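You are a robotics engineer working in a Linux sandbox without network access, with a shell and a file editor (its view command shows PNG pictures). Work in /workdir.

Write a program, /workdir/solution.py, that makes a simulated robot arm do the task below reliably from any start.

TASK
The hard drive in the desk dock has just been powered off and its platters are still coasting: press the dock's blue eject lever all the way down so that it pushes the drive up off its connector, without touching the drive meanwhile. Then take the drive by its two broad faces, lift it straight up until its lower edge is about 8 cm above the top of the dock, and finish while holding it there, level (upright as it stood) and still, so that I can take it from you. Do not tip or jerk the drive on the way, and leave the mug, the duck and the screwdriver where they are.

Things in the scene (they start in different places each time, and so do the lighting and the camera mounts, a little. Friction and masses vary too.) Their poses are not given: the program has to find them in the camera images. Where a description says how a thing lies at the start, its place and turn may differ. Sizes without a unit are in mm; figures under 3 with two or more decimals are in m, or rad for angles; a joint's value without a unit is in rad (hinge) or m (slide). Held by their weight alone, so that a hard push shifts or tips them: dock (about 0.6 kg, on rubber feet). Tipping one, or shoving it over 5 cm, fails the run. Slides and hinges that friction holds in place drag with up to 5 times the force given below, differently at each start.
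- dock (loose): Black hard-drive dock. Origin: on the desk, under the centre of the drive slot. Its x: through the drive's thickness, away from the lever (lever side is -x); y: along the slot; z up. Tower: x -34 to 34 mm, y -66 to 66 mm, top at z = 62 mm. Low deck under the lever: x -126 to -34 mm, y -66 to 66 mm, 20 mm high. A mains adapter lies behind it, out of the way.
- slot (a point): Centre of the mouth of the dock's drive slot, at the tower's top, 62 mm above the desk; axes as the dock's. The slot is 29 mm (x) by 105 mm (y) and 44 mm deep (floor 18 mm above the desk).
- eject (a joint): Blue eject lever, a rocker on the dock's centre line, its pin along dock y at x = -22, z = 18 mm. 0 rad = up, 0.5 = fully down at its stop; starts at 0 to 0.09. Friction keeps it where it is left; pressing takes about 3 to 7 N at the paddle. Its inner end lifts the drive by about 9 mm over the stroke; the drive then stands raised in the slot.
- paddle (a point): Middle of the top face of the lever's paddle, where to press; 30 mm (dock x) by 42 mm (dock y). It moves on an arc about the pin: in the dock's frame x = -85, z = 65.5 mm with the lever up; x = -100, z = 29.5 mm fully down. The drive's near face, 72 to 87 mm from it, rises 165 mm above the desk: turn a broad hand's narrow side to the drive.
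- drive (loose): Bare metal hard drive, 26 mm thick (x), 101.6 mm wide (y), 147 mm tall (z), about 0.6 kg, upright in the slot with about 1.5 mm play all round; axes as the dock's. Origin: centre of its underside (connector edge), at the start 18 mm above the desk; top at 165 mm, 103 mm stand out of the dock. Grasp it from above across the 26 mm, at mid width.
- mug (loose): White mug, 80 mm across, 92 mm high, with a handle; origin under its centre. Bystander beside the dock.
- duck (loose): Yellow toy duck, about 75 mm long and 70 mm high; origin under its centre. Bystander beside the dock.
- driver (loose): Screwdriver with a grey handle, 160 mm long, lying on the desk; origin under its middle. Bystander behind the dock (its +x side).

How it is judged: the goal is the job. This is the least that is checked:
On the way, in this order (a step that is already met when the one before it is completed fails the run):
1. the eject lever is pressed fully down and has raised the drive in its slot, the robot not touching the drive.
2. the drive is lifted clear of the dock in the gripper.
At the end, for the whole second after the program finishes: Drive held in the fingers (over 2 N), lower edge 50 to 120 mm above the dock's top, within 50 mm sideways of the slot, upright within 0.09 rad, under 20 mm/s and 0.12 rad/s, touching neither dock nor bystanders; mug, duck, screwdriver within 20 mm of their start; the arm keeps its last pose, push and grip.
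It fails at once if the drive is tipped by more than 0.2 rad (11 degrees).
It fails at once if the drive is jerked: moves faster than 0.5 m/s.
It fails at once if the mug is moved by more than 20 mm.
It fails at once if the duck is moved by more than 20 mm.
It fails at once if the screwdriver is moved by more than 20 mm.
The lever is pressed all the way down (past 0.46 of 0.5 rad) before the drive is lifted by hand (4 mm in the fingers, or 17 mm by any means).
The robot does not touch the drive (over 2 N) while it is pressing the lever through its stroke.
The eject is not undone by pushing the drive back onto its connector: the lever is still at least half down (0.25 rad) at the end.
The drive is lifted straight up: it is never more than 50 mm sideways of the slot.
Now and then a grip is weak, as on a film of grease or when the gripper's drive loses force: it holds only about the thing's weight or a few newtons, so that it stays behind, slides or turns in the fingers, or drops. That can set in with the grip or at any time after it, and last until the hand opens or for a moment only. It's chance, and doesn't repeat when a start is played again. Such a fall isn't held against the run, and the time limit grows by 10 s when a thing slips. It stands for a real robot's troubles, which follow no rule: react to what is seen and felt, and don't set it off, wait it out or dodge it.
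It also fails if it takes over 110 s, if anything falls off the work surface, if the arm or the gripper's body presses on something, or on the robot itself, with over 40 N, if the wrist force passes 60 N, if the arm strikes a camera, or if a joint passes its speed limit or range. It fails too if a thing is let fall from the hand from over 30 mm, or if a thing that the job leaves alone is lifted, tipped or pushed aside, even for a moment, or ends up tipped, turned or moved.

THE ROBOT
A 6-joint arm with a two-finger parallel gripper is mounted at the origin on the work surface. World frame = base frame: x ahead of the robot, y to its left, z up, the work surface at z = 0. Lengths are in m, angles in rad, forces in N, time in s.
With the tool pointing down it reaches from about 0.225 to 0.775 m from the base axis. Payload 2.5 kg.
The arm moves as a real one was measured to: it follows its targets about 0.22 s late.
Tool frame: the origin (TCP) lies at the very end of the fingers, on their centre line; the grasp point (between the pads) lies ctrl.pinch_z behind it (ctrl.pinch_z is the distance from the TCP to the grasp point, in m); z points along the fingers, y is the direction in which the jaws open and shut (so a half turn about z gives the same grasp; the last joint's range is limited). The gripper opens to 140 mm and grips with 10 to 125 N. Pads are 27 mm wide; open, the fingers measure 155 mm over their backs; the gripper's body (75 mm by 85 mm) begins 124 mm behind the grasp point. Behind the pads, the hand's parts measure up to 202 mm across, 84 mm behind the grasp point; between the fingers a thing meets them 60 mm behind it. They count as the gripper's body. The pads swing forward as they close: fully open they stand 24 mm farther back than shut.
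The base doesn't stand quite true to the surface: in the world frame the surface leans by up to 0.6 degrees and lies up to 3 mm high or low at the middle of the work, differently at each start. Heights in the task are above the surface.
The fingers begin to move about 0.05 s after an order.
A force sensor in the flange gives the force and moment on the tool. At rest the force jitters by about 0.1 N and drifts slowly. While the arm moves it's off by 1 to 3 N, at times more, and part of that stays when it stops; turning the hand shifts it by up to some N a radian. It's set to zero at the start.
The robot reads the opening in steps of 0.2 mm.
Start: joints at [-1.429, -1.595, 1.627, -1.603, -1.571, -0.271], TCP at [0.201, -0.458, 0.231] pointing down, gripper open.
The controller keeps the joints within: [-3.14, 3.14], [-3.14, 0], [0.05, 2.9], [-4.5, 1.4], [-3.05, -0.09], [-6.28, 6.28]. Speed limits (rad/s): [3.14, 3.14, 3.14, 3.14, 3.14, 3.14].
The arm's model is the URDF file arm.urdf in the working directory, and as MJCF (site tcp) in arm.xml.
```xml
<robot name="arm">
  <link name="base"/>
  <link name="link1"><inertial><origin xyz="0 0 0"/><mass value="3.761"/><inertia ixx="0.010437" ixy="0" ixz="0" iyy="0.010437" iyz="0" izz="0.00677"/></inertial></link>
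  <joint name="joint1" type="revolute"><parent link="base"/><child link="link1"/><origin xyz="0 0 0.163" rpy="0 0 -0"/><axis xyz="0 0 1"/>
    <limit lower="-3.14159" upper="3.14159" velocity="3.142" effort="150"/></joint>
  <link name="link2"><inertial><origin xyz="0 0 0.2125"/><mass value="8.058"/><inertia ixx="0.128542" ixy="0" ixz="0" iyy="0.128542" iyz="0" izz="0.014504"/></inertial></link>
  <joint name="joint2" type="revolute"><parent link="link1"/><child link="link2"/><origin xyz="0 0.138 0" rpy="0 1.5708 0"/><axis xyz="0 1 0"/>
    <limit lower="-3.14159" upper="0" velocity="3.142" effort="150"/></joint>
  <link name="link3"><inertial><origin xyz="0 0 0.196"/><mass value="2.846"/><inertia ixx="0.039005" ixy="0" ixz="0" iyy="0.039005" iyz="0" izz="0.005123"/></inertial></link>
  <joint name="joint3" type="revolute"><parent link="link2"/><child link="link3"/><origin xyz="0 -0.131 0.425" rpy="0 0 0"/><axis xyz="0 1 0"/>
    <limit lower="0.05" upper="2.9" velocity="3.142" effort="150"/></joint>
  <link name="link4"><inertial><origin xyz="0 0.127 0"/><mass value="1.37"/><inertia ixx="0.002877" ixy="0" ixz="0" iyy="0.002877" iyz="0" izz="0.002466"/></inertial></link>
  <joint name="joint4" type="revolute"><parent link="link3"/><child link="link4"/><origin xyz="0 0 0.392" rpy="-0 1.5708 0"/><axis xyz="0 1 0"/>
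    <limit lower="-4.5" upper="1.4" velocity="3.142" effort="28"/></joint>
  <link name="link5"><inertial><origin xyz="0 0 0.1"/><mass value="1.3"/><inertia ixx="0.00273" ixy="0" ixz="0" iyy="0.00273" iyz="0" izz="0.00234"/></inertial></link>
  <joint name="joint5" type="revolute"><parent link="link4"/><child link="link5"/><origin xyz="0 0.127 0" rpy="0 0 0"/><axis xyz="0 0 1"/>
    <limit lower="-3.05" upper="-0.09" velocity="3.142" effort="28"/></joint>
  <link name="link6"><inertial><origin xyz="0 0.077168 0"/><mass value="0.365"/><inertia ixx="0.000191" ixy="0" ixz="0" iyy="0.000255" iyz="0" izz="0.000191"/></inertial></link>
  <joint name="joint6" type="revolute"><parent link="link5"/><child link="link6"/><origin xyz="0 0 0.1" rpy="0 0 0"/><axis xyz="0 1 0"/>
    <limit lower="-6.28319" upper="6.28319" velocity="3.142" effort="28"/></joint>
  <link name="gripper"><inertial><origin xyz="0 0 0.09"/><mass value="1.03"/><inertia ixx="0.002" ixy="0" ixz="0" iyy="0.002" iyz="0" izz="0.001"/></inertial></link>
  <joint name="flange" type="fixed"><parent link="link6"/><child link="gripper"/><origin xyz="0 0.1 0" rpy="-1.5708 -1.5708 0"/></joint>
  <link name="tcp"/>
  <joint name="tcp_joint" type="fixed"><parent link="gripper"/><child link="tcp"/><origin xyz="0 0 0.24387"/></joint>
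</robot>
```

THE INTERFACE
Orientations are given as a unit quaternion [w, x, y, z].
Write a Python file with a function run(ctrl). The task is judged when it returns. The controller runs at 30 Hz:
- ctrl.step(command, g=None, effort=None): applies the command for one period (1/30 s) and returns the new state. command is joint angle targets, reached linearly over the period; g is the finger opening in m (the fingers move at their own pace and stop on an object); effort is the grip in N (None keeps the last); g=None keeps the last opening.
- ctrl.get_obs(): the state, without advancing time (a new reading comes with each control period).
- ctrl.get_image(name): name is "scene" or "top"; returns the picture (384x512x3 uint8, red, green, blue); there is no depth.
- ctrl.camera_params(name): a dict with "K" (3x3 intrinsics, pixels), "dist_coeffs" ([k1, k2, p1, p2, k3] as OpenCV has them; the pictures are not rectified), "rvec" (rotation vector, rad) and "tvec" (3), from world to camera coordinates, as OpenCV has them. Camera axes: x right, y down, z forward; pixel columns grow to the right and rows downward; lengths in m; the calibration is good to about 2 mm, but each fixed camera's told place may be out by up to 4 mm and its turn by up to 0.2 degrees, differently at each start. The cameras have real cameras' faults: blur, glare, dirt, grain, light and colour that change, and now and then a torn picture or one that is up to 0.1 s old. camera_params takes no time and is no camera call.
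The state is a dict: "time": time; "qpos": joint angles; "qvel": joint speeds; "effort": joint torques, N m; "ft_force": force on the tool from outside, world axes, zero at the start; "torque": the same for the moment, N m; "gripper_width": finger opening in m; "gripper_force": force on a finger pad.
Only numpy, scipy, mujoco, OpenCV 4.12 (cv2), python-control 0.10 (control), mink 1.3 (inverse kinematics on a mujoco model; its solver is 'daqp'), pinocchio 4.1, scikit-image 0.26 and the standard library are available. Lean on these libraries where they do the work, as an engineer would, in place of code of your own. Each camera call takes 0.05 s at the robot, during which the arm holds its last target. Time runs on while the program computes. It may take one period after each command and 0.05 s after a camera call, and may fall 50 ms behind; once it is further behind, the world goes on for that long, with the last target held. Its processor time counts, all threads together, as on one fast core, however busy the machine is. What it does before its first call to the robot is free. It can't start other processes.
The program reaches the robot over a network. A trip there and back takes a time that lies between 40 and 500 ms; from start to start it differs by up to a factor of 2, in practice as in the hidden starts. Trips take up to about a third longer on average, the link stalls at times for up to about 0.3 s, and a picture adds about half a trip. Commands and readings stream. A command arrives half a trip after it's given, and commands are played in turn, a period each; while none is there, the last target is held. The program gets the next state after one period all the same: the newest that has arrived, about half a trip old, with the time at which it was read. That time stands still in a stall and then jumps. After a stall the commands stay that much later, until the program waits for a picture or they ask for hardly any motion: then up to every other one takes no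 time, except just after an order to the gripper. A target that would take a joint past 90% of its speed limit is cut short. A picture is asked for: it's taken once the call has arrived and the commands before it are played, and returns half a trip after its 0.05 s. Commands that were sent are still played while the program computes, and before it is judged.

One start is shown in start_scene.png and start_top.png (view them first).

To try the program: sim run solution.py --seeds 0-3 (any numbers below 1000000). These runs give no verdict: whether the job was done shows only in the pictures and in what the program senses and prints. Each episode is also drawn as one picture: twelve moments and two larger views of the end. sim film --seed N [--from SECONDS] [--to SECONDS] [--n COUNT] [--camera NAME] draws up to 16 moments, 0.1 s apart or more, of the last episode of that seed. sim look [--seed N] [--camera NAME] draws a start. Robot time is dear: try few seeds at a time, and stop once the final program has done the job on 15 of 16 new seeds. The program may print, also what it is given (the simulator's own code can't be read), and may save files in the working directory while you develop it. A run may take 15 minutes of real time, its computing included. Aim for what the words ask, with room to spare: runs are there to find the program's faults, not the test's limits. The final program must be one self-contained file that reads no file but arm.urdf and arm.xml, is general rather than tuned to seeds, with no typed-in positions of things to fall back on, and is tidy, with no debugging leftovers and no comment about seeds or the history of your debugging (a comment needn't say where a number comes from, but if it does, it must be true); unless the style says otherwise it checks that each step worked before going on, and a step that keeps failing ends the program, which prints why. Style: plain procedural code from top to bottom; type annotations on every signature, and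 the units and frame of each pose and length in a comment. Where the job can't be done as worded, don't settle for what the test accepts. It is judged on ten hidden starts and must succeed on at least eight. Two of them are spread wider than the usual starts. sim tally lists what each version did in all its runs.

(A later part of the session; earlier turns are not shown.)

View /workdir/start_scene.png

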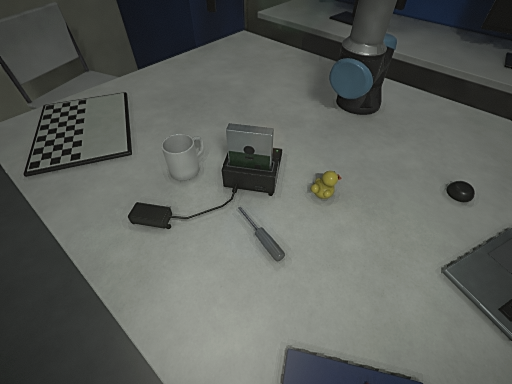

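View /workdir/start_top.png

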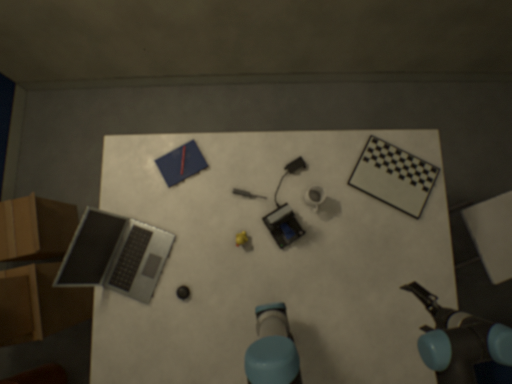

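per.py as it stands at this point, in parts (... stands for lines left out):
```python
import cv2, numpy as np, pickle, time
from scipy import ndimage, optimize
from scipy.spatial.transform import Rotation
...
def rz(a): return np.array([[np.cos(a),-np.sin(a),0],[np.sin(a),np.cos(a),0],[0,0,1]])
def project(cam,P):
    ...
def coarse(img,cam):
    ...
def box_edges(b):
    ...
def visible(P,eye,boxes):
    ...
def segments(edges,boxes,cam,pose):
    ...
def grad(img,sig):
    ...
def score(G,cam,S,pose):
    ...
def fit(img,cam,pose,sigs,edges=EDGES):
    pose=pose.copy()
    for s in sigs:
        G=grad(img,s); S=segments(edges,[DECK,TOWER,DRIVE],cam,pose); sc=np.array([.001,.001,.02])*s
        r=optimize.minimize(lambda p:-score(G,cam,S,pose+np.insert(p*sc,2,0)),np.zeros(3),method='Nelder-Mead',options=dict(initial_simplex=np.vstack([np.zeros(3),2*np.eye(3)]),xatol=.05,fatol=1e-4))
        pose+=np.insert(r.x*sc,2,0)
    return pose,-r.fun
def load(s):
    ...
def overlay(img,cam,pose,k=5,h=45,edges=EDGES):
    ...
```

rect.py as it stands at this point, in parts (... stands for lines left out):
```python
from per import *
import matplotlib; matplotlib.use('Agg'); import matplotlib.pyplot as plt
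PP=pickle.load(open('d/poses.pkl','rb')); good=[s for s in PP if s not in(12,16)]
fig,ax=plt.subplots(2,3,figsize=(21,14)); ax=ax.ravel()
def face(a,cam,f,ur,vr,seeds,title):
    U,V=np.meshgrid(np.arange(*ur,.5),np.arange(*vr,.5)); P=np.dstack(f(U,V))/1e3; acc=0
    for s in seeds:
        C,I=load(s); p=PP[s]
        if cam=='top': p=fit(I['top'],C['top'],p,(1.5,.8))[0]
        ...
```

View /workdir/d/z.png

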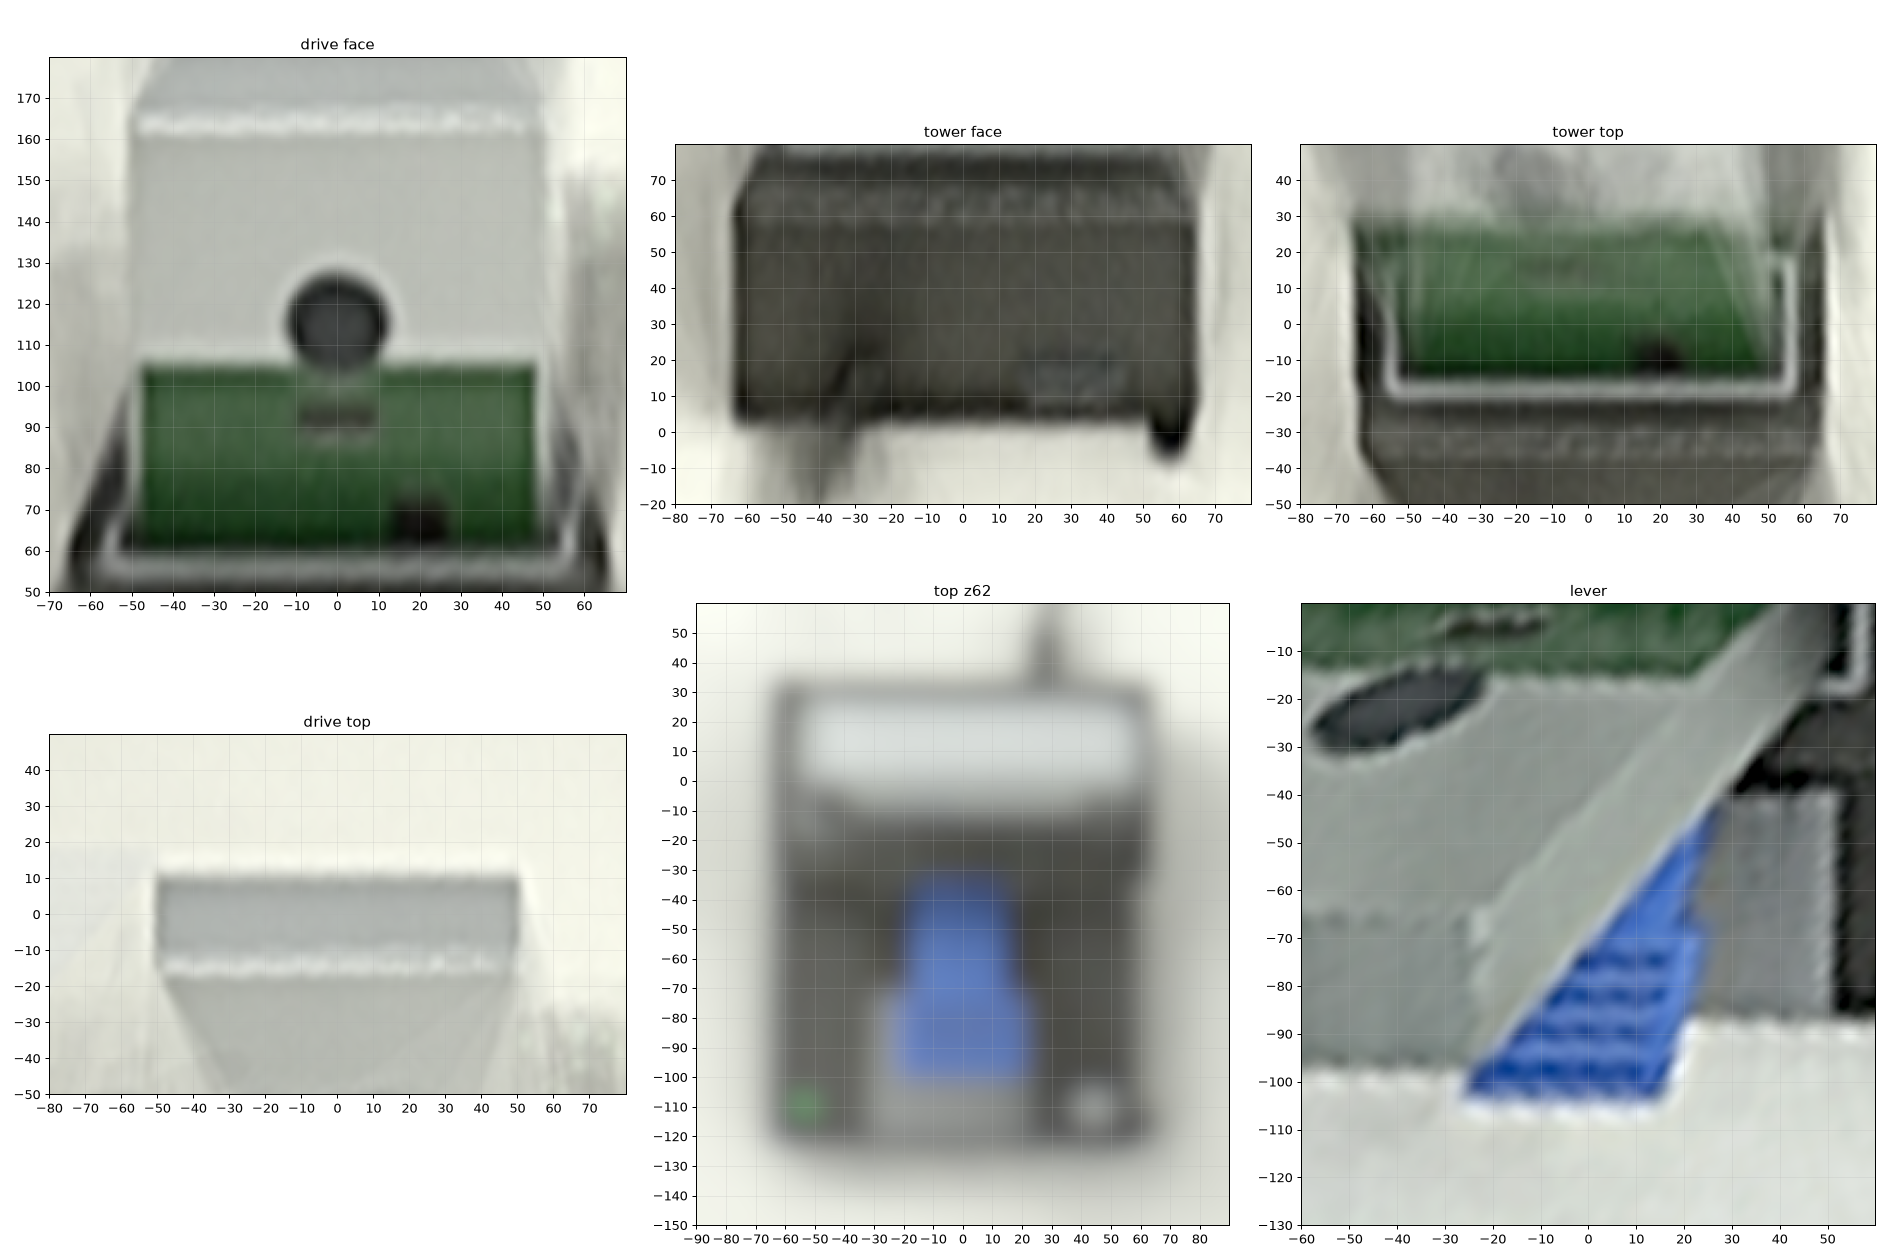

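```bash
cd /workdir; cat > vis_part.py <<'E'
"""Eject a hard drive from its desk dock, lift it out and hold it still.

Units are m, rad, N and s unless a comment says otherwise. Frames:
  world  the robot's base frame, z up;
  dock   on the desk under the slot's centre, x away from the lever, y along the slot, z up;
  drive  at the centre of the drive's underside, axes as the dock's when it stands upright.
A "pose" is [x, y, z, yaw] in the world frame. The tool always points down; its pose is
that of the TCP, and its yaw is the heading of the line on which the jaws open and shut.
"""
from types import SimpleNamespace
from typing import Any, Callable

import cv2
import mink
import mujoco
import numpy as np
from scipy import ndimage, optimize
from scipy.spatial.transform import Rotation

# Boxes as [lowest corner, highest corner], m.
DECK = np.array([[-0.126, -0.066, 0.003], [-0.034, 0.066, 0.020]])  # dock frame
TOWER = np.array([[-0.034, -0.066, 0.003], [0.034, 0.066, 0.062]])  # dock frame
DRIVE = np.array([[-0.013, -0.0508, 0.0], [0.013, 0.0508, 0.147]])  # drive frame
BOARD = np.array([[0.013, -0.0475, 0.003], [0.013, 0.0475, 0.0875]])  # green circuit board, drive frame
HUB_Z, HUB_RADIUS = 0.0975, 0.0125  # dark motor hub on the drive's +x face, m, drive frame
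SLOT_FLOOR = 0.018  # m, dock frame


# ---------------------------------------------------------------- seeing

def to_world(pose: np.ndarray, points: np.ndarray) -> np.ndarray:
    """Points (m) in the frame at `pose` -> world frame."""
    return points @ Rotation.from_euler("z", pose[3]).as_matrix().T + pose[:3]


def project(camera: dict, points: np.ndarray) -> np.ndarray:
    """World points (..., 3), m -> pixels (..., 2)."""
    pixels, _ = cv2.projectPoints(points.reshape(-1, 3), camera["rvec"], camera["tvec"],
                                  camera["K"], camera["dist_coeffs"])
    return pixels.reshape(*points.shape[:-1], 2)


def dock_candidates(image: np.ndarray, camera: dict) -> list[np.ndarray]:
    """Rough dock poses (world): the best match of a dark body with a blue lever in each eighth of a turn."""
    cell, half = 0.005, 24  # plan-view cell, m; the template's half width, cells
    middle = (DECK[0, 0] + TOWER[1, 0]) / 2  # middle of the footprint, m, dock x
    xs, ys = np.arange(0.1, 0.9, cell), np.arange(-0.55, 0.55, cell)  # the arm's reach, m, world
    grid_x, grid_y = np.meshgrid(xs, ys)
    pixels = project(camera, np.dstack([grid_x, grid_y, np.full_like(grid_x, 0.04)]))
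    plan = cv2.remap(image.astype(np.float32), pixels.astype(np.float32), None, cv2.INTER_LINEAR)
    channels = plan.mean(axis=2), plan[..., 2] - plan[..., :2].mean(axis=2)
    u, v = np.meshgrid(*2 * [np.arange(-half, half + 1) * cell])
    candidates = []
    for sector in np.radians(np.arange(-180, 180, 5)).reshape(8, -1):
        matches = []
        for yaw in sector:
            cos, sin = np.cos(yaw), np.sin(yaw)
            x, y = cos * u + sin * v + middle, abs(cos * v - sin * u)  # m, dock frame
            body = (x > DECK[0, 0]) & (x < TOWER[1, 0]) & (y < TOWER[1, 1])
            metal = (abs(x) < 0.016) & (y < 0.055)
            lever = (x > -0.100) & (x < -0.040) & (y < 0.019)
            match = sum(cv2.matchTemplate(channel, cv2.GaussianBlur(np.float32(template), (0, 0), 1),
                                          cv2.TM_CCOEFF_NORMED)
                        for channel, template in zip(channels, (0.6 * metal - body, lever)))
            _, score, _, (col, row) = cv2.minMaxLoc(match)
            matches.append((score, xs[col + half] - middle * cos, ys[row + half] - middle * sin, 0.0, yaw))
        candidates.append(np.array(max(matches)[1:]))
    return candidates


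def box_edges(box: np.ndarray) -> np.ndarray:
    """The edges of a box or rectangle, as (n, 2, 3) end points in its own frame, m."""
    corners = np.unique([[x, y, z] for x in box[:, 0] for y in box[:, 1] for z in box[:, 2]], axis=0)
    return np.array([[a, b] for i, a in enumerate(corners) for b in corners[:i] if np.sum(a != b) == 1])


def drive_edges() -> np.ndarray:
    """Edges that show on the drive, (n, 2, 3), m, drive frame."""
    turn = np.linspace(0, 2 * np.pi, 11)
    hub = np.column_stack([np.full_like(turn, DRIVE[1, 0]), HUB_RADIUS * np.cos(turn),
                           HUB_Z + HUB_RADIUS * np.sin(turn)])
    body = box_edges(DRIVE)
    glinting = np.all(body[..., [0, 2]] == DRIVE[1, [0, 2]], axis=(1, 2))
    return np.concatenate([body[~glinting], box_edges(BOARD), np.stack([hub[:-1], hub[1:]], axis=1)])


def dock_edges() -> np.ndarray:
    """Edges that show on the dock itself, (n, 2, 3), m, dock frame."""
    deck, tower = box_edges(DECK), box_edges(TOWER)
    glinting = np.all(tower[..., [0, 2]] == TOWER[1, [0, 2]], axis=(1, 2))
    return np.concatenate([deck[deck[..., 0].min(axis=1) == DECK[0, 0]], tower[~glinting]])


def visible_pieces(edges: np.ndarray, boxes: list[np.ndarray], camera: dict, dock: np.ndarray) -> np.ndarray:
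    """Cut edges into pieces of 6 points, (n, 6, 3), and keep those no box hides. All in m, dock frame."""
    pieces = []
    for start, end in edges:
        count = max(1, round(np.linalg.norm(end - start) / 0.018))
        along = (np.arange(6 * count) + 0.5) / (6 * count)
        pieces.extend((start + along[:, None] * (end - start)).reshape(count, 6, 3))
    pieces = np.array(pieces)
    eye = Rotation.from_rotvec(camera["rvec"]).inv().apply(-camera["tvec"])  # m, world
    rays = Rotation.from_euler("z", -dock[3]).apply(eye - dock[:3]) - pieces
    rays /= np.linalg.norm(rays, axis=-1, keepdims=True)
    hidden = np.zeros(pieces.shape[:2], bool)
    for box in boxes:
        hits = (box[:, None, None] - pieces) / rays
        hidden |= hits.min(axis=0).max(axis=-1).clip(0) + 0.001 < hits.max(axis=0).min(axis=-1)
    return pieces[~hidden.any(axis=1)]


def gradients(image: np.ndarray, camera: dict, dock: np.ndarray, blur: float) -> np.ndarray:
    """Colour gradients (6, rows, columns) at `blur` pixels, in units of the contrast around the dock."""
    col, row = project(camera, dock[:3]).astype(int).clip(50, np.array(image.shape[1::-1]) - 50)
    dark, bright = np.percentile(image[row - 50:row + 50, col - 50:col + 50].mean(axis=2), [2, 80])
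    smooth = cv2.GaussianBlur(image.astype(np.float32), (0, 0), blur) * blur / max(bright - dark, 5.0)
    down, right = np.gradient(smooth, axis=(0, 1))
    return np.moveaxis(np.dstack([right, down]), 2, 0)


def edge_score(field: np.ndarray, camera: dict, pieces: np.ndarray) -> float:
    """How strongly the picture's colour changes across edge pieces (n, 6, 3), m, world."""
    pixels = project(camera, pieces)
    along = pixels[:, -1] - pixels[:, 0]
    length = np.linalg.norm(along, axis=1)
    slope = np.stack([ndimage.map_coordinates(layer, [pixels[..., 1], pixels[..., 0]], order=1).mean(axis=1)
                      for layer in field], axis=1)
    across = np.linalg.norm(slope[:, :3] * along[:, 1:] - slope[:, 3:] * along[:, :1], axis=1) / length
    return float(np.average(np.log1p(across / 0.05), weights=length))


def climb(score: Callable[[np.ndarray], float], start: np.ndarray, steps: np.ndarray) -> tuple[np.ndarray, float]:
    """The local maximum of `score` near `start`, and its value; each row of `steps` is one freedom."""
    count = len(steps)
    best = optimize.minimize(lambda mix: -score(start + mix @ steps), np.zeros(count), method="Nelder-Mead",
                             options={"initial_simplex": np.eye(count + 1, count), "xatol": 0.03, "fatol": 1e-3})
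    return start + best.x @ steps, -best.fun


def fit_dock(image: np.ndarray, camera: dict, dock: np.ndarray, blurs: tuple[float, ...]) -> tuple[np.ndarray, float]:
    """Fit the dock's pose (world), drive seated, to the picture's edges. Returns pose and edge score."""
    seat = np.array([0.0, 0.0, SLOT_FLOOR])  # m, dock frame
    edges = np.concatenate([dock_edges(), drive_edges() + seat])
    for blur in blurs:
        field = gradients(image, camera, dock, blur)
        pieces = visible_pieces(edges, [DECK, TOWER, DRIVE + seat], camera, dock)
        steps = blur * np.diag([0.002, 0.002, 0.0, 0.04])[[0, 1, 3]]
        dock, score = climb(lambda pose: edge_score(field, camera, to_world(pose, pieces)), dock, steps)
    return dock, score
E
cat > tvis.py <<'E'
exec(open('vis_part.py').read())
import per,pickle,time
np.set_printoptions(precision=3,suppress=True,linewidth=200); O=[];PP={};DD=[]
for s in range(1,25):
    C,I=per.load(s); t=time.time(); R=[]
    for p in dock_candidates(I['top'],C['top']):
        pt,a=fit_dock(I['top'],C['top'],p,(1.5,.8)); ps,b=fit_dock(I['scene'],C['scene'],pt,(3,1.5,.8)); R.append((a+b,a,b,pt,ps))
    R.sort(key=lambda r:-r[0]); _,a,b,pt,ps=R[0]; o=[r for r in R if abs(r[4]-ps).max()>.1][0]
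    DD.append((ps-pt)*[1e3,1e3,1,57.3])
    print(s,ps,DD[-1],np.array([a,b]),np.array(o[1:3]),round(time.time()-t,2)); PP[s]=ps
print(np.mean(DD,0),np.std(DD,0))
pickle.dump(PP,open('d/poses.pkl','wb'))
E
python tvis.py; python rect.py
```

View /workdir/d/z.png

```text
1 [0.503 0.204 0.    1.077] [ 6.759 -5.928  0.     1.537] [1.214 1.39 ] [1.045 0.733] 1.32
2 [0.52  0.105 0.    0.339] [ 5.561  5.411  0.    -1.838] [1.254 1.698] [1.114 0.833] 1.2
3 [0.502 0.048 0.    0.731] [ 4.72   6.51   0.    -1.268] [1.21  1.595] [1.103 0.875] 1.18
4 [0.618 0.037 0.    0.313] [-4.52  -4.137  0.    -0.733] [1.26  1.455] [1.201 0.654] 1.26
5 [0.598 0.028 0.    0.495] [ 3.193 -1.457  0.    -0.328] [1.314 1.576] [1.176 0.638] 1.35
6 [ 0.611 -0.037  0.     0.559] [ 1.628 -2.701  0.    -1.933] [1.524 1.564] [1.374 0.553] 1.33
7 [0.589 0.058 0.    0.431] [-3.799  1.03   0.    -2.348] [1.314 1.584] [1.268 0.776] 1.36
8 [0.548 0.165 0.    0.916] [ 7.07   4.762  0.    -1.348] [1.131 1.38 ] [0.996 0.573] 1.33
9 [0.587 0.026 0.    0.901] [-4.273  2.929  0.    -1.368] [1.532 1.585] [1.365 0.648] 1.28
10 [ 0.543 -0.076  0.     0.365] [ 0.138  2.971  0.    -0.632] [1.398 1.471] [1.228 0.661] 1.43
11 [0.518 0.063 0.    0.277] [10.2    2.172  0.    -1.661] [1.463 1.46 ] [1.244 0.536] 1.3
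12 [0.51  0.065 0.    0.412] [ 2.446 -1.181  0.    -0.939] [1.336 1.489] [1.232 0.867] 1.46
13 [0.549 0.123 0.    0.472] [-6.843 -1.266  0.    -0.207] [1.286 1.575] [1.096 0.668] 1.3
14 [0.535 0.091 0.    0.985] [ 3.067  0.555  0.    -0.167] [1.413 1.578] [1.307 0.614] 1.34
15 [0.546 0.145 0.    0.288] [ 4.91  -2.998  0.    -1.834] [1.297 1.708] [1.125 0.865] 1.32
16 [0.508 0.002 0.    0.546] [ 8.467  8.673  0.    -0.676] [1.406 1.778] [1.302 0.597] 1.36
17 [ 0.547 -0.061  0.     0.569] [ 7.189 -2.647  0.     0.55 ] [1.322 1.486] [1.146 0.89 ] 1.4
18 [0.539 0.023 0.    0.325] [ 2.755 -0.155  0.    -0.114] [1.276 1.473] [1.129 0.571] 1.41
19 [0.585 0.033 0.    0.292] [-5.83  -0.036  0.    -0.783] [1.422 1.509] [1.313 0.732] 1.35
20 [0.516 0.13  0.    0.678] [ 1.331  0.68   0.    -2.52 ] [1.336 1.478] [1.187 0.739] 1.36
21 [0.549 0.053 0.    0.326] [-6.453 -5.545  0.    -0.443] [1.373 1.551] [1.183 0.712] 1.34
22 [0.578 0.055 0.    0.794] [-0.495  5.055  0.    -1.39 ] [1.29  1.583] [1.137 0.809] 1.37
23 [0.539 0.098 0.    0.349] [-3.692  1.139  0.    -0.889] [1.493 1.609] [1.149 0.785] 1.45
24 [0.497 0.095 0.    0.669] [ 4.232 -1.147  0.    -1.143] [1.415 1.555] [1.279 0.699] 1.31
[ 1.573  0.529  0.    -0.936] [4.941 3.688 0.    0.897]
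```

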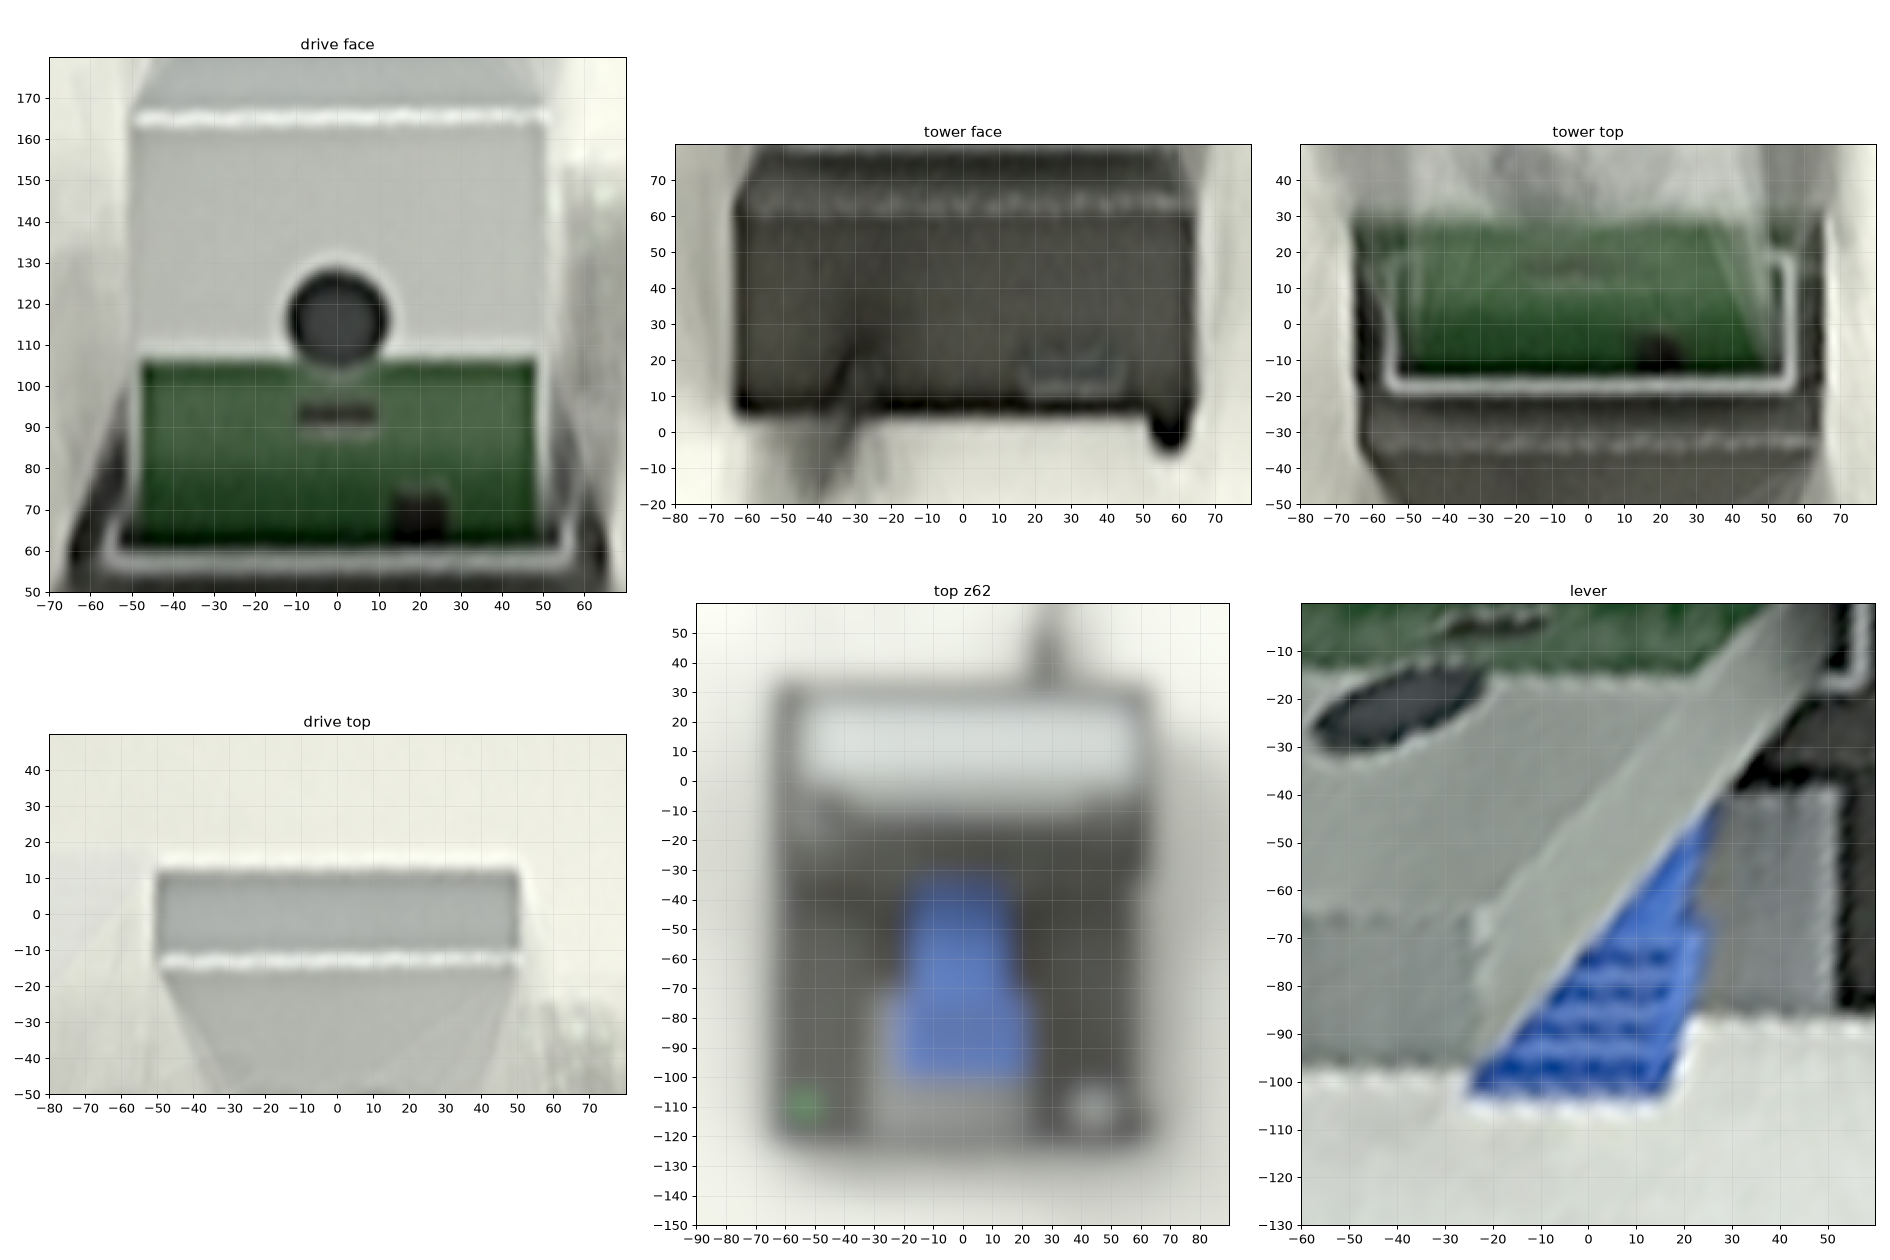

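```bash
cd /workdir; sed -i 's/-0.066, 0.003\]/-0.066, 0.004]/; s/0.0875\]/0.0885]/; s/= 0.0975,/= 0.0985,/' vis_part.py
cat > arm_part.py <<'E'


# ---------------------------------------------------------------- moving

def connect(ctrl: Any) -> SimpleNamespace:
    """The arm's model with the latest command and reading."""
    model = mujoco.MjModel.from_xml_path("arm.xml")
    arm = SimpleNamespace(ctrl=ctrl, commanded=mink.Configuration(model), measured=mink.Configuration(model),
                          task=mink.FrameTask("tcp", "site", position_cost=1.0, orientation_cost=1.0),
                          limits=[mink.ConfigurationLimit(model)], state=ctrl.get_obs())
    arm.commanded.update(arm.state["qpos"])
    arm.target = tool_pose(arm)
    return arm


def tool_pose(arm: SimpleNamespace) -> np.ndarray:
    """The tool's pose (world) at the latest reading."""
    arm.measured.update(arm.state["qpos"])
    frame = arm.measured.get_transform_frame_to_world("tcp", "site")
    jaws = frame.rotation().as_matrix()[:, 1]
    return np.append(frame.translation(), np.arctan2(jaws[1], jaws[0]))


def step(arm: SimpleNamespace, pose: np.ndarray, opening: float | None = None, grip: float | None = None) -> None:
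    """Command a tool pose (world) for one period, and optionally an opening (m) and a grip (N)."""
    cos, sin = np.cos(pose[3]), np.sin(pose[3])
    down = mink.SO3.from_matrix(np.array([[-sin, cos, 0.0], [cos, sin, 0.0], [0.0, 0.0, -1.0]]))
    arm.task.set_target(mink.SE3.from_rotation_and_translation(down, pose[:3]))
    for _ in range(2):
        velocity = mink.solve_ik(arm.commanded, [arm.task], 1.0, "daqp", damping=1e-6, limits=arm.limits)
        arm.commanded.integrate_inplace(velocity, 1.0)
    arm.target = pose.copy()
    arm.state = arm.ctrl.step(arm.commanded.q, g=opening, effort=grip)


def line(start: np.ndarray, goal: np.ndarray, speed: float) -> np.ndarray:
    """Poses (world), one a period, on a straight line with a smooth start and end; top speed in m/s."""
    change = goal - start
    duration = max(np.pi / 2 * np.linalg.norm(change[:3]) / speed, 1.3 * abs(change[3]), 0.3)
    phase = np.linspace(0, np.pi, int(duration * 30) + 1)[1:]
    return start + np.outer((1 - np.cos(phase)) / 2, change)
E
cat > log_part.py <<'E'

import pickle as _pk, time as _tm
class _Spy:
    def __init__(s,c): s.c=c; s.L=[]; s.I=[]; s.pinch_z=c.pinch_z
    def get_obs(s): return s.c.get_obs()
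    def camera_params(s,n): return s.c.camera_params(n)
    def get_image(s,n):
        i=s.c.get_image(n); s.I.append((len(s.L),n,i)); return i
    def step(s,q,g=None,effort=None):
        o=s.c.step(q,g=g,effort=effort); s.L.append((np.array(q),g,effort,o)); return o
_run=run
def run(ctrl):
    s=_Spy(ctrl)
    try: _run(s)
    finally:
        n=f'd/log_{_tm.time_ns()//10**6%10**8}.pkl'; print(n)
        _pk.dump(dict(L=s.L,I=s.I,cam={c:ctrl.camera_params(c) for c in('scene','top')}),open(n,'wb'))
E
cat > exp1.py <<'E'
def run(ctrl):
    arm=connect(ctrl); C={c:ctrl.camera_params(c) for c in('scene','top')}; I={c:ctrl.get_image(c) for c in C}; R=[]
    for p in dock_candidates(I['top'],C['top']):
        pt,a=fit_dock(I['top'],C['top'],p,(1.5,.8)); ps,b=fit_dock(I['scene'],C['scene'],pt,(3,1.5,.8)); R.append((a+b,pt,ps))
    _,pt,ps=max(R,key=lambda r:r[0]); dock=(pt+ps)/2; dock[3]=ps[3]; print(pt,ps,arm.target)
    def P(x,y,z,a): 
        yaw=dock[3]+a; yaw+=np.pi*round((arm.target[3]-yaw)/np.pi)
        return np.append(to_world(dock,np.array([x,y,z])),yaw)
    def mv(g,v):
        for p in line(arm.target,g,v): step(arm,p)
    def wait(t):
        for i in range(int(t*30)): step(arm,arm.target)
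    step(arm,arm.target,0.,40)
    mv(P(-.088,0,.23,np.pi/2),.35); mv(P(-.088,0,.082,np.pi/2),.15); wait(1.2); f0=arm.state['ft_force'][2]
    z=.082; drag=0
    while z>.022:
        f=arm.state['ft_force'][2]-f0
        if z>.036: drag=max(drag,f)
        if f>min(drag+12,42): break
        z-=(.012 if z>.037 else .002)/30
        step(arm,P(-.022-np.sqrt(.0937**2-(min(z,.073)-.018)**2)+.010,0,z,np.pi/2))
    print(z,drag); wait(1); ctrl.get_image('scene'); ctrl.get_image('top')
    mv(arm.target+[0,0,.19,0],.15); step(arm,arm.target,.06,10)
    mv(P(0,0,.215,0),.2); ctrl.get_image('scene'); mv(P(0,0,.120,0),.1); wait(1.2); ctrl.get_image('scene')
    for g in np.linspace(.06,.02,90): step(arm,arm.target,g,10)
    wait(1.5); step(arm,arm.target,0,60); wait(1.5); ctrl.get_image('scene')
    mv(arm.target+[0,0,.045,0],.04); wait(1); ctrl.get_image('scene'); mv(arm.target+[0,0,.07,0],.05); wait(1); ctrl.get_image('scene'); ctrl.get_image('top')
E
cat vis_part.py arm_part.py exp1.py log_part.py > dev.py
cat > plot.py <<'E'
import sys,pickle,numpy as np,mujoco,matplotlib; matplotlib.use('Agg'); import matplotlib.pyplot as plt
m=mujoco.MjModel.from_xml_path('arm.xml'); d=mujoco.MjData(m)
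def fk(q):
    d.qpos[:]=q; mujoco.mj_kinematics(m,d); return d.site_xpos[0].copy(), d.site_xmat[0].reshape(3,3).copy()
fs=sys.argv[1:]; fig,A=plt.subplots(5,len(fs),figsize=(20,14),squeeze=False,sharex='col')
for f,ax in zip(fs,A.T):
    L=pickle.load(open(f,'rb'))['L']; t=np.arange(len(L))/30; O=[l[3] for l in L]
    c=np.array([fk(l[0])[0] for l in L]); M=[fk(o['qpos']) for o in O]; p=np.array([x[0] for x in M]); R=np.array([x[1] for x in M])
    F=np.einsum('nij,ni->nj',R,np.array([o['ft_force'] for o in O]))*[1,1,-1]; T=np.einsum('nij,ni->nj',R,np.array([o['torque'] for o in O]))
    ax[0].plot(t,c[:,2]*1e3,t,p[:,2]*1e3); ax[0].set_title(f); ax[1].plot(t,np.einsum('nij,ni->nj',R,p-c)*1e3*[1,1,-1]); ax[1].set_ylim(-3,3)
    ax[2].plot(t,F); ax[2].legend(['tool x','tool y (jaws)','up']); ax[3].plot(t,T); ax[4].plot(t,[o['gripper_width']*1e3 for o in O],t,[o['gripper_force'] for o in O],t,[o['time'] for o in O])
    for a in ax: a.grid()
plt.tight_layout(); plt.savefig('d/z.png',dpi=95)
E
sim run dev.py --seeds 1-2; python plot.py d/log_*.pkl
```

View /workdir/d/z.png

```text
seed 1: ran (45.54 s, 1.28 s of it while the program computed)
  peaks (forces smoothed over 0.04 s; joint_speed as a share of its limit): {'wrist_N': 42.41, 'joint_speed': 0.45}
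  printed:
    [0.49648745 0.20989857 0.         1.05178464] [0.50421895 0.20423335 0.         1.08476501] [ 0.20059463 -0.45800576  0.23119272 -2.72879265]
    0.027266666666667 9.111221904808152
    d/log_24285646.pkl
seed 2: ran (43.71 s, 1.11 s of it while the program computed)
  peaks (forces smoothed over 0.04 s; joint_speed as a share of its limit): {'wrist_N': 49.28, 'joint_speed': 0.35}
  printed:
    [0.51393844 0.09956057 0.         0.36550978] [0.52068931 0.10556239 0.         0.33862695] [ 0.20059463 -0.45800576  0.23119272 -2.72879265]
    0.02566666666666701 11.575732910022436
    d/log_24283269.pkl
seed 1 drawn, picture: /workdir/pics/film_27_1.png
seed 2 drawn, picture: /workdir/pics/film_27_2.png
2 run
```

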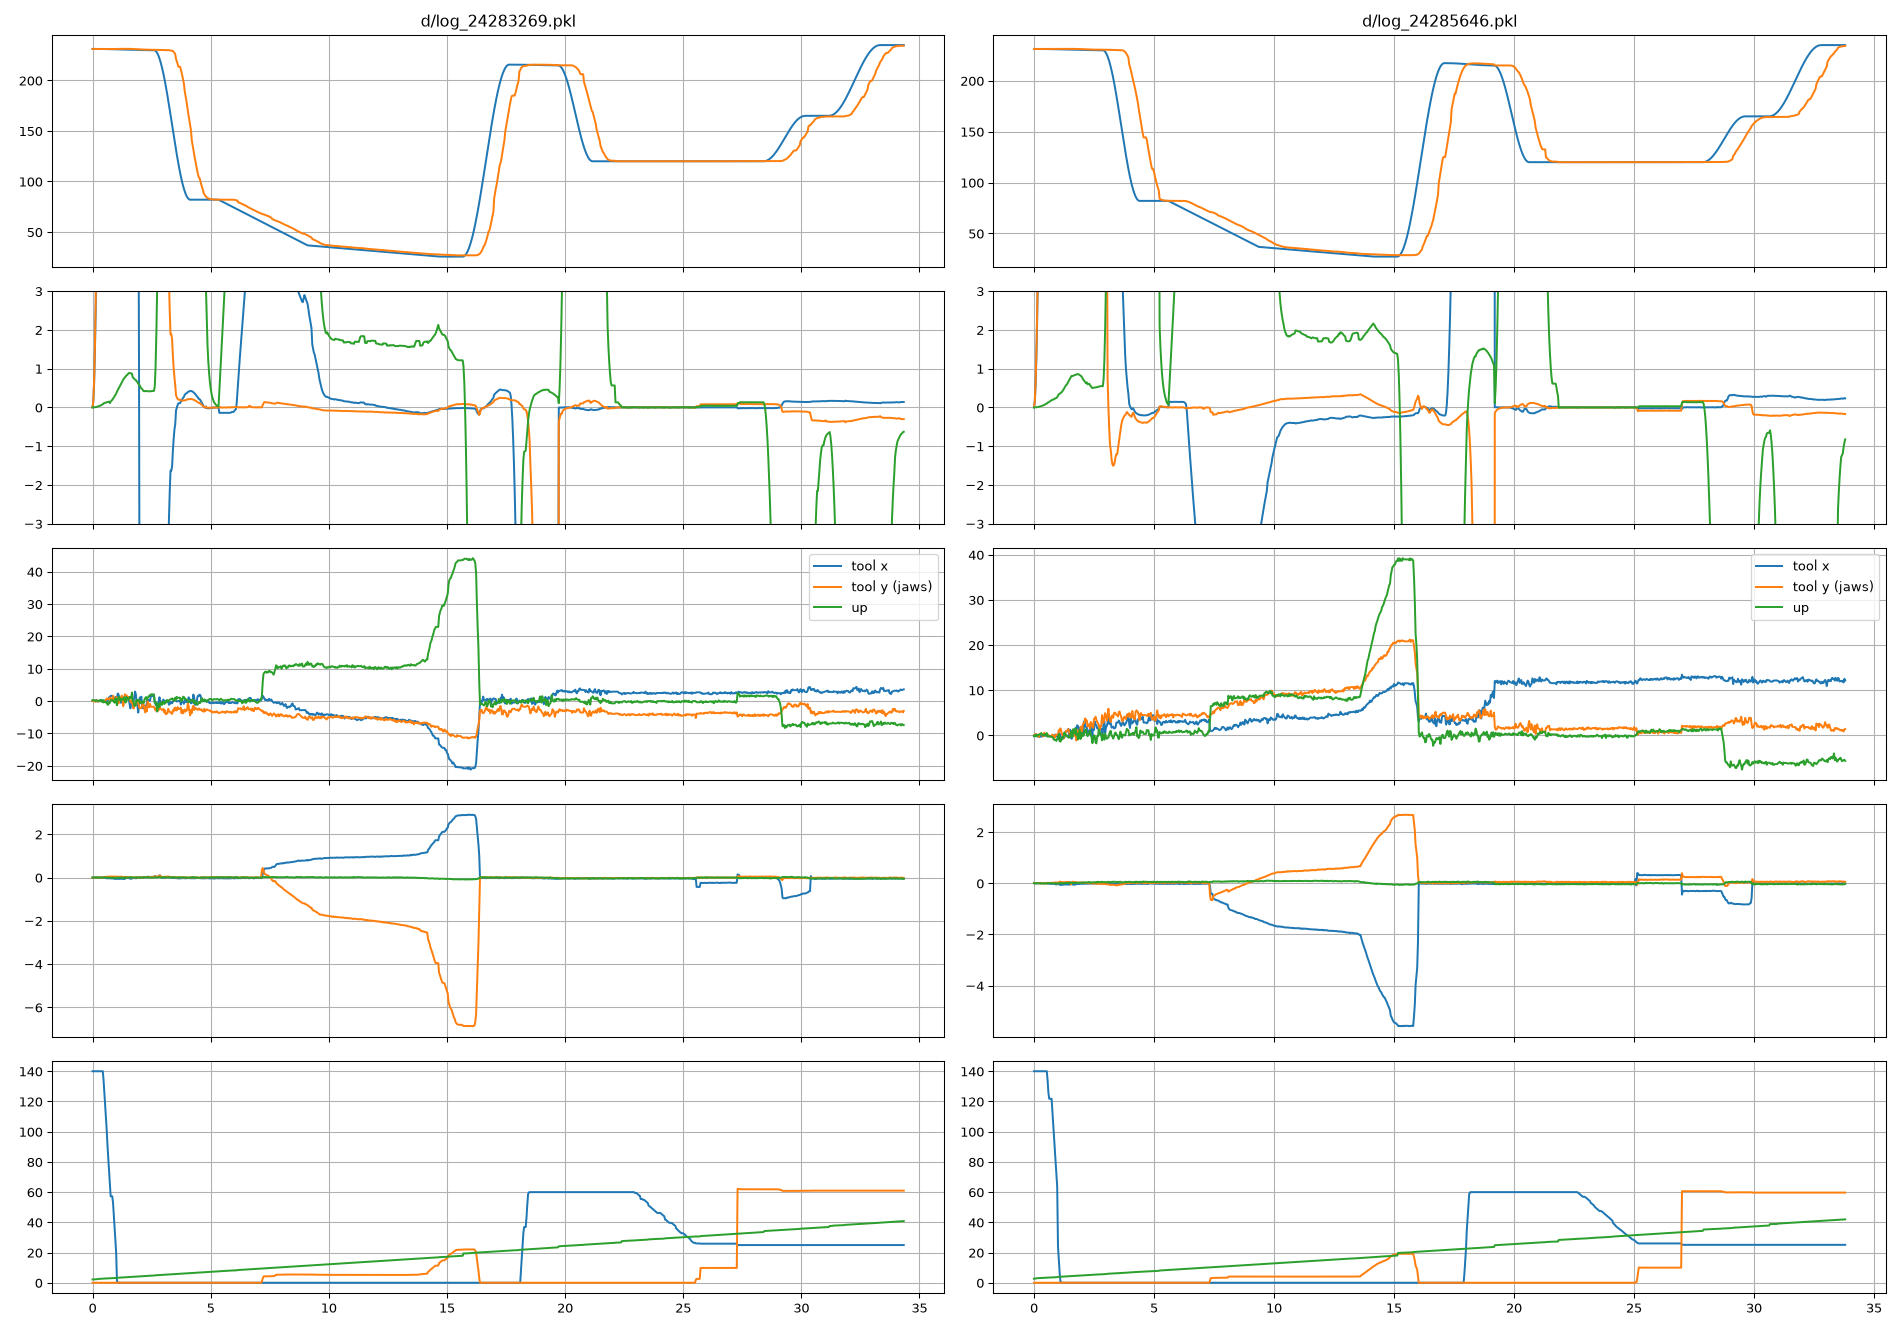

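View /workdir/pics/film_27_1.png

```bash
cd /workdir; cat > ims.py <<'E'
import sys,pickle,cv2,numpy as np,per
rows=[]
for f in sys.argv[1:]:
    D=pickle.load(open(f,'rb')); top=[i for _,n,i in D['I'] if n=='top'][0]; p=per.coarse(top,D['cam']['top'])[1]
    c=per.project(D['cam']['scene'],np.array([p[0],p[1],.15])).astype(int)
    r=[cv2.resize(i[max(c[1]-90,0):max(c[1]-90,0)+170,c[0]-48:c[0]+48,::-1],None,fx=3,fy=3,interpolation=cv2.INTER_CUBIC) for _,n,i in D['I'] if n=='scene']
    rows.append(np.hstack(r))
w=max(r.shape[1] for r in rows); z=np.vstack([np.pad(r,((0,0),(0,w-r.shape[1]),(0,0))) for r in rows])
cv2.imwrite('d/z2.png',(255*(z/255)**.7).astype(np.uint8))
E
python ims.py d/log_*.pkl
```

View /workdir/d/z2.png

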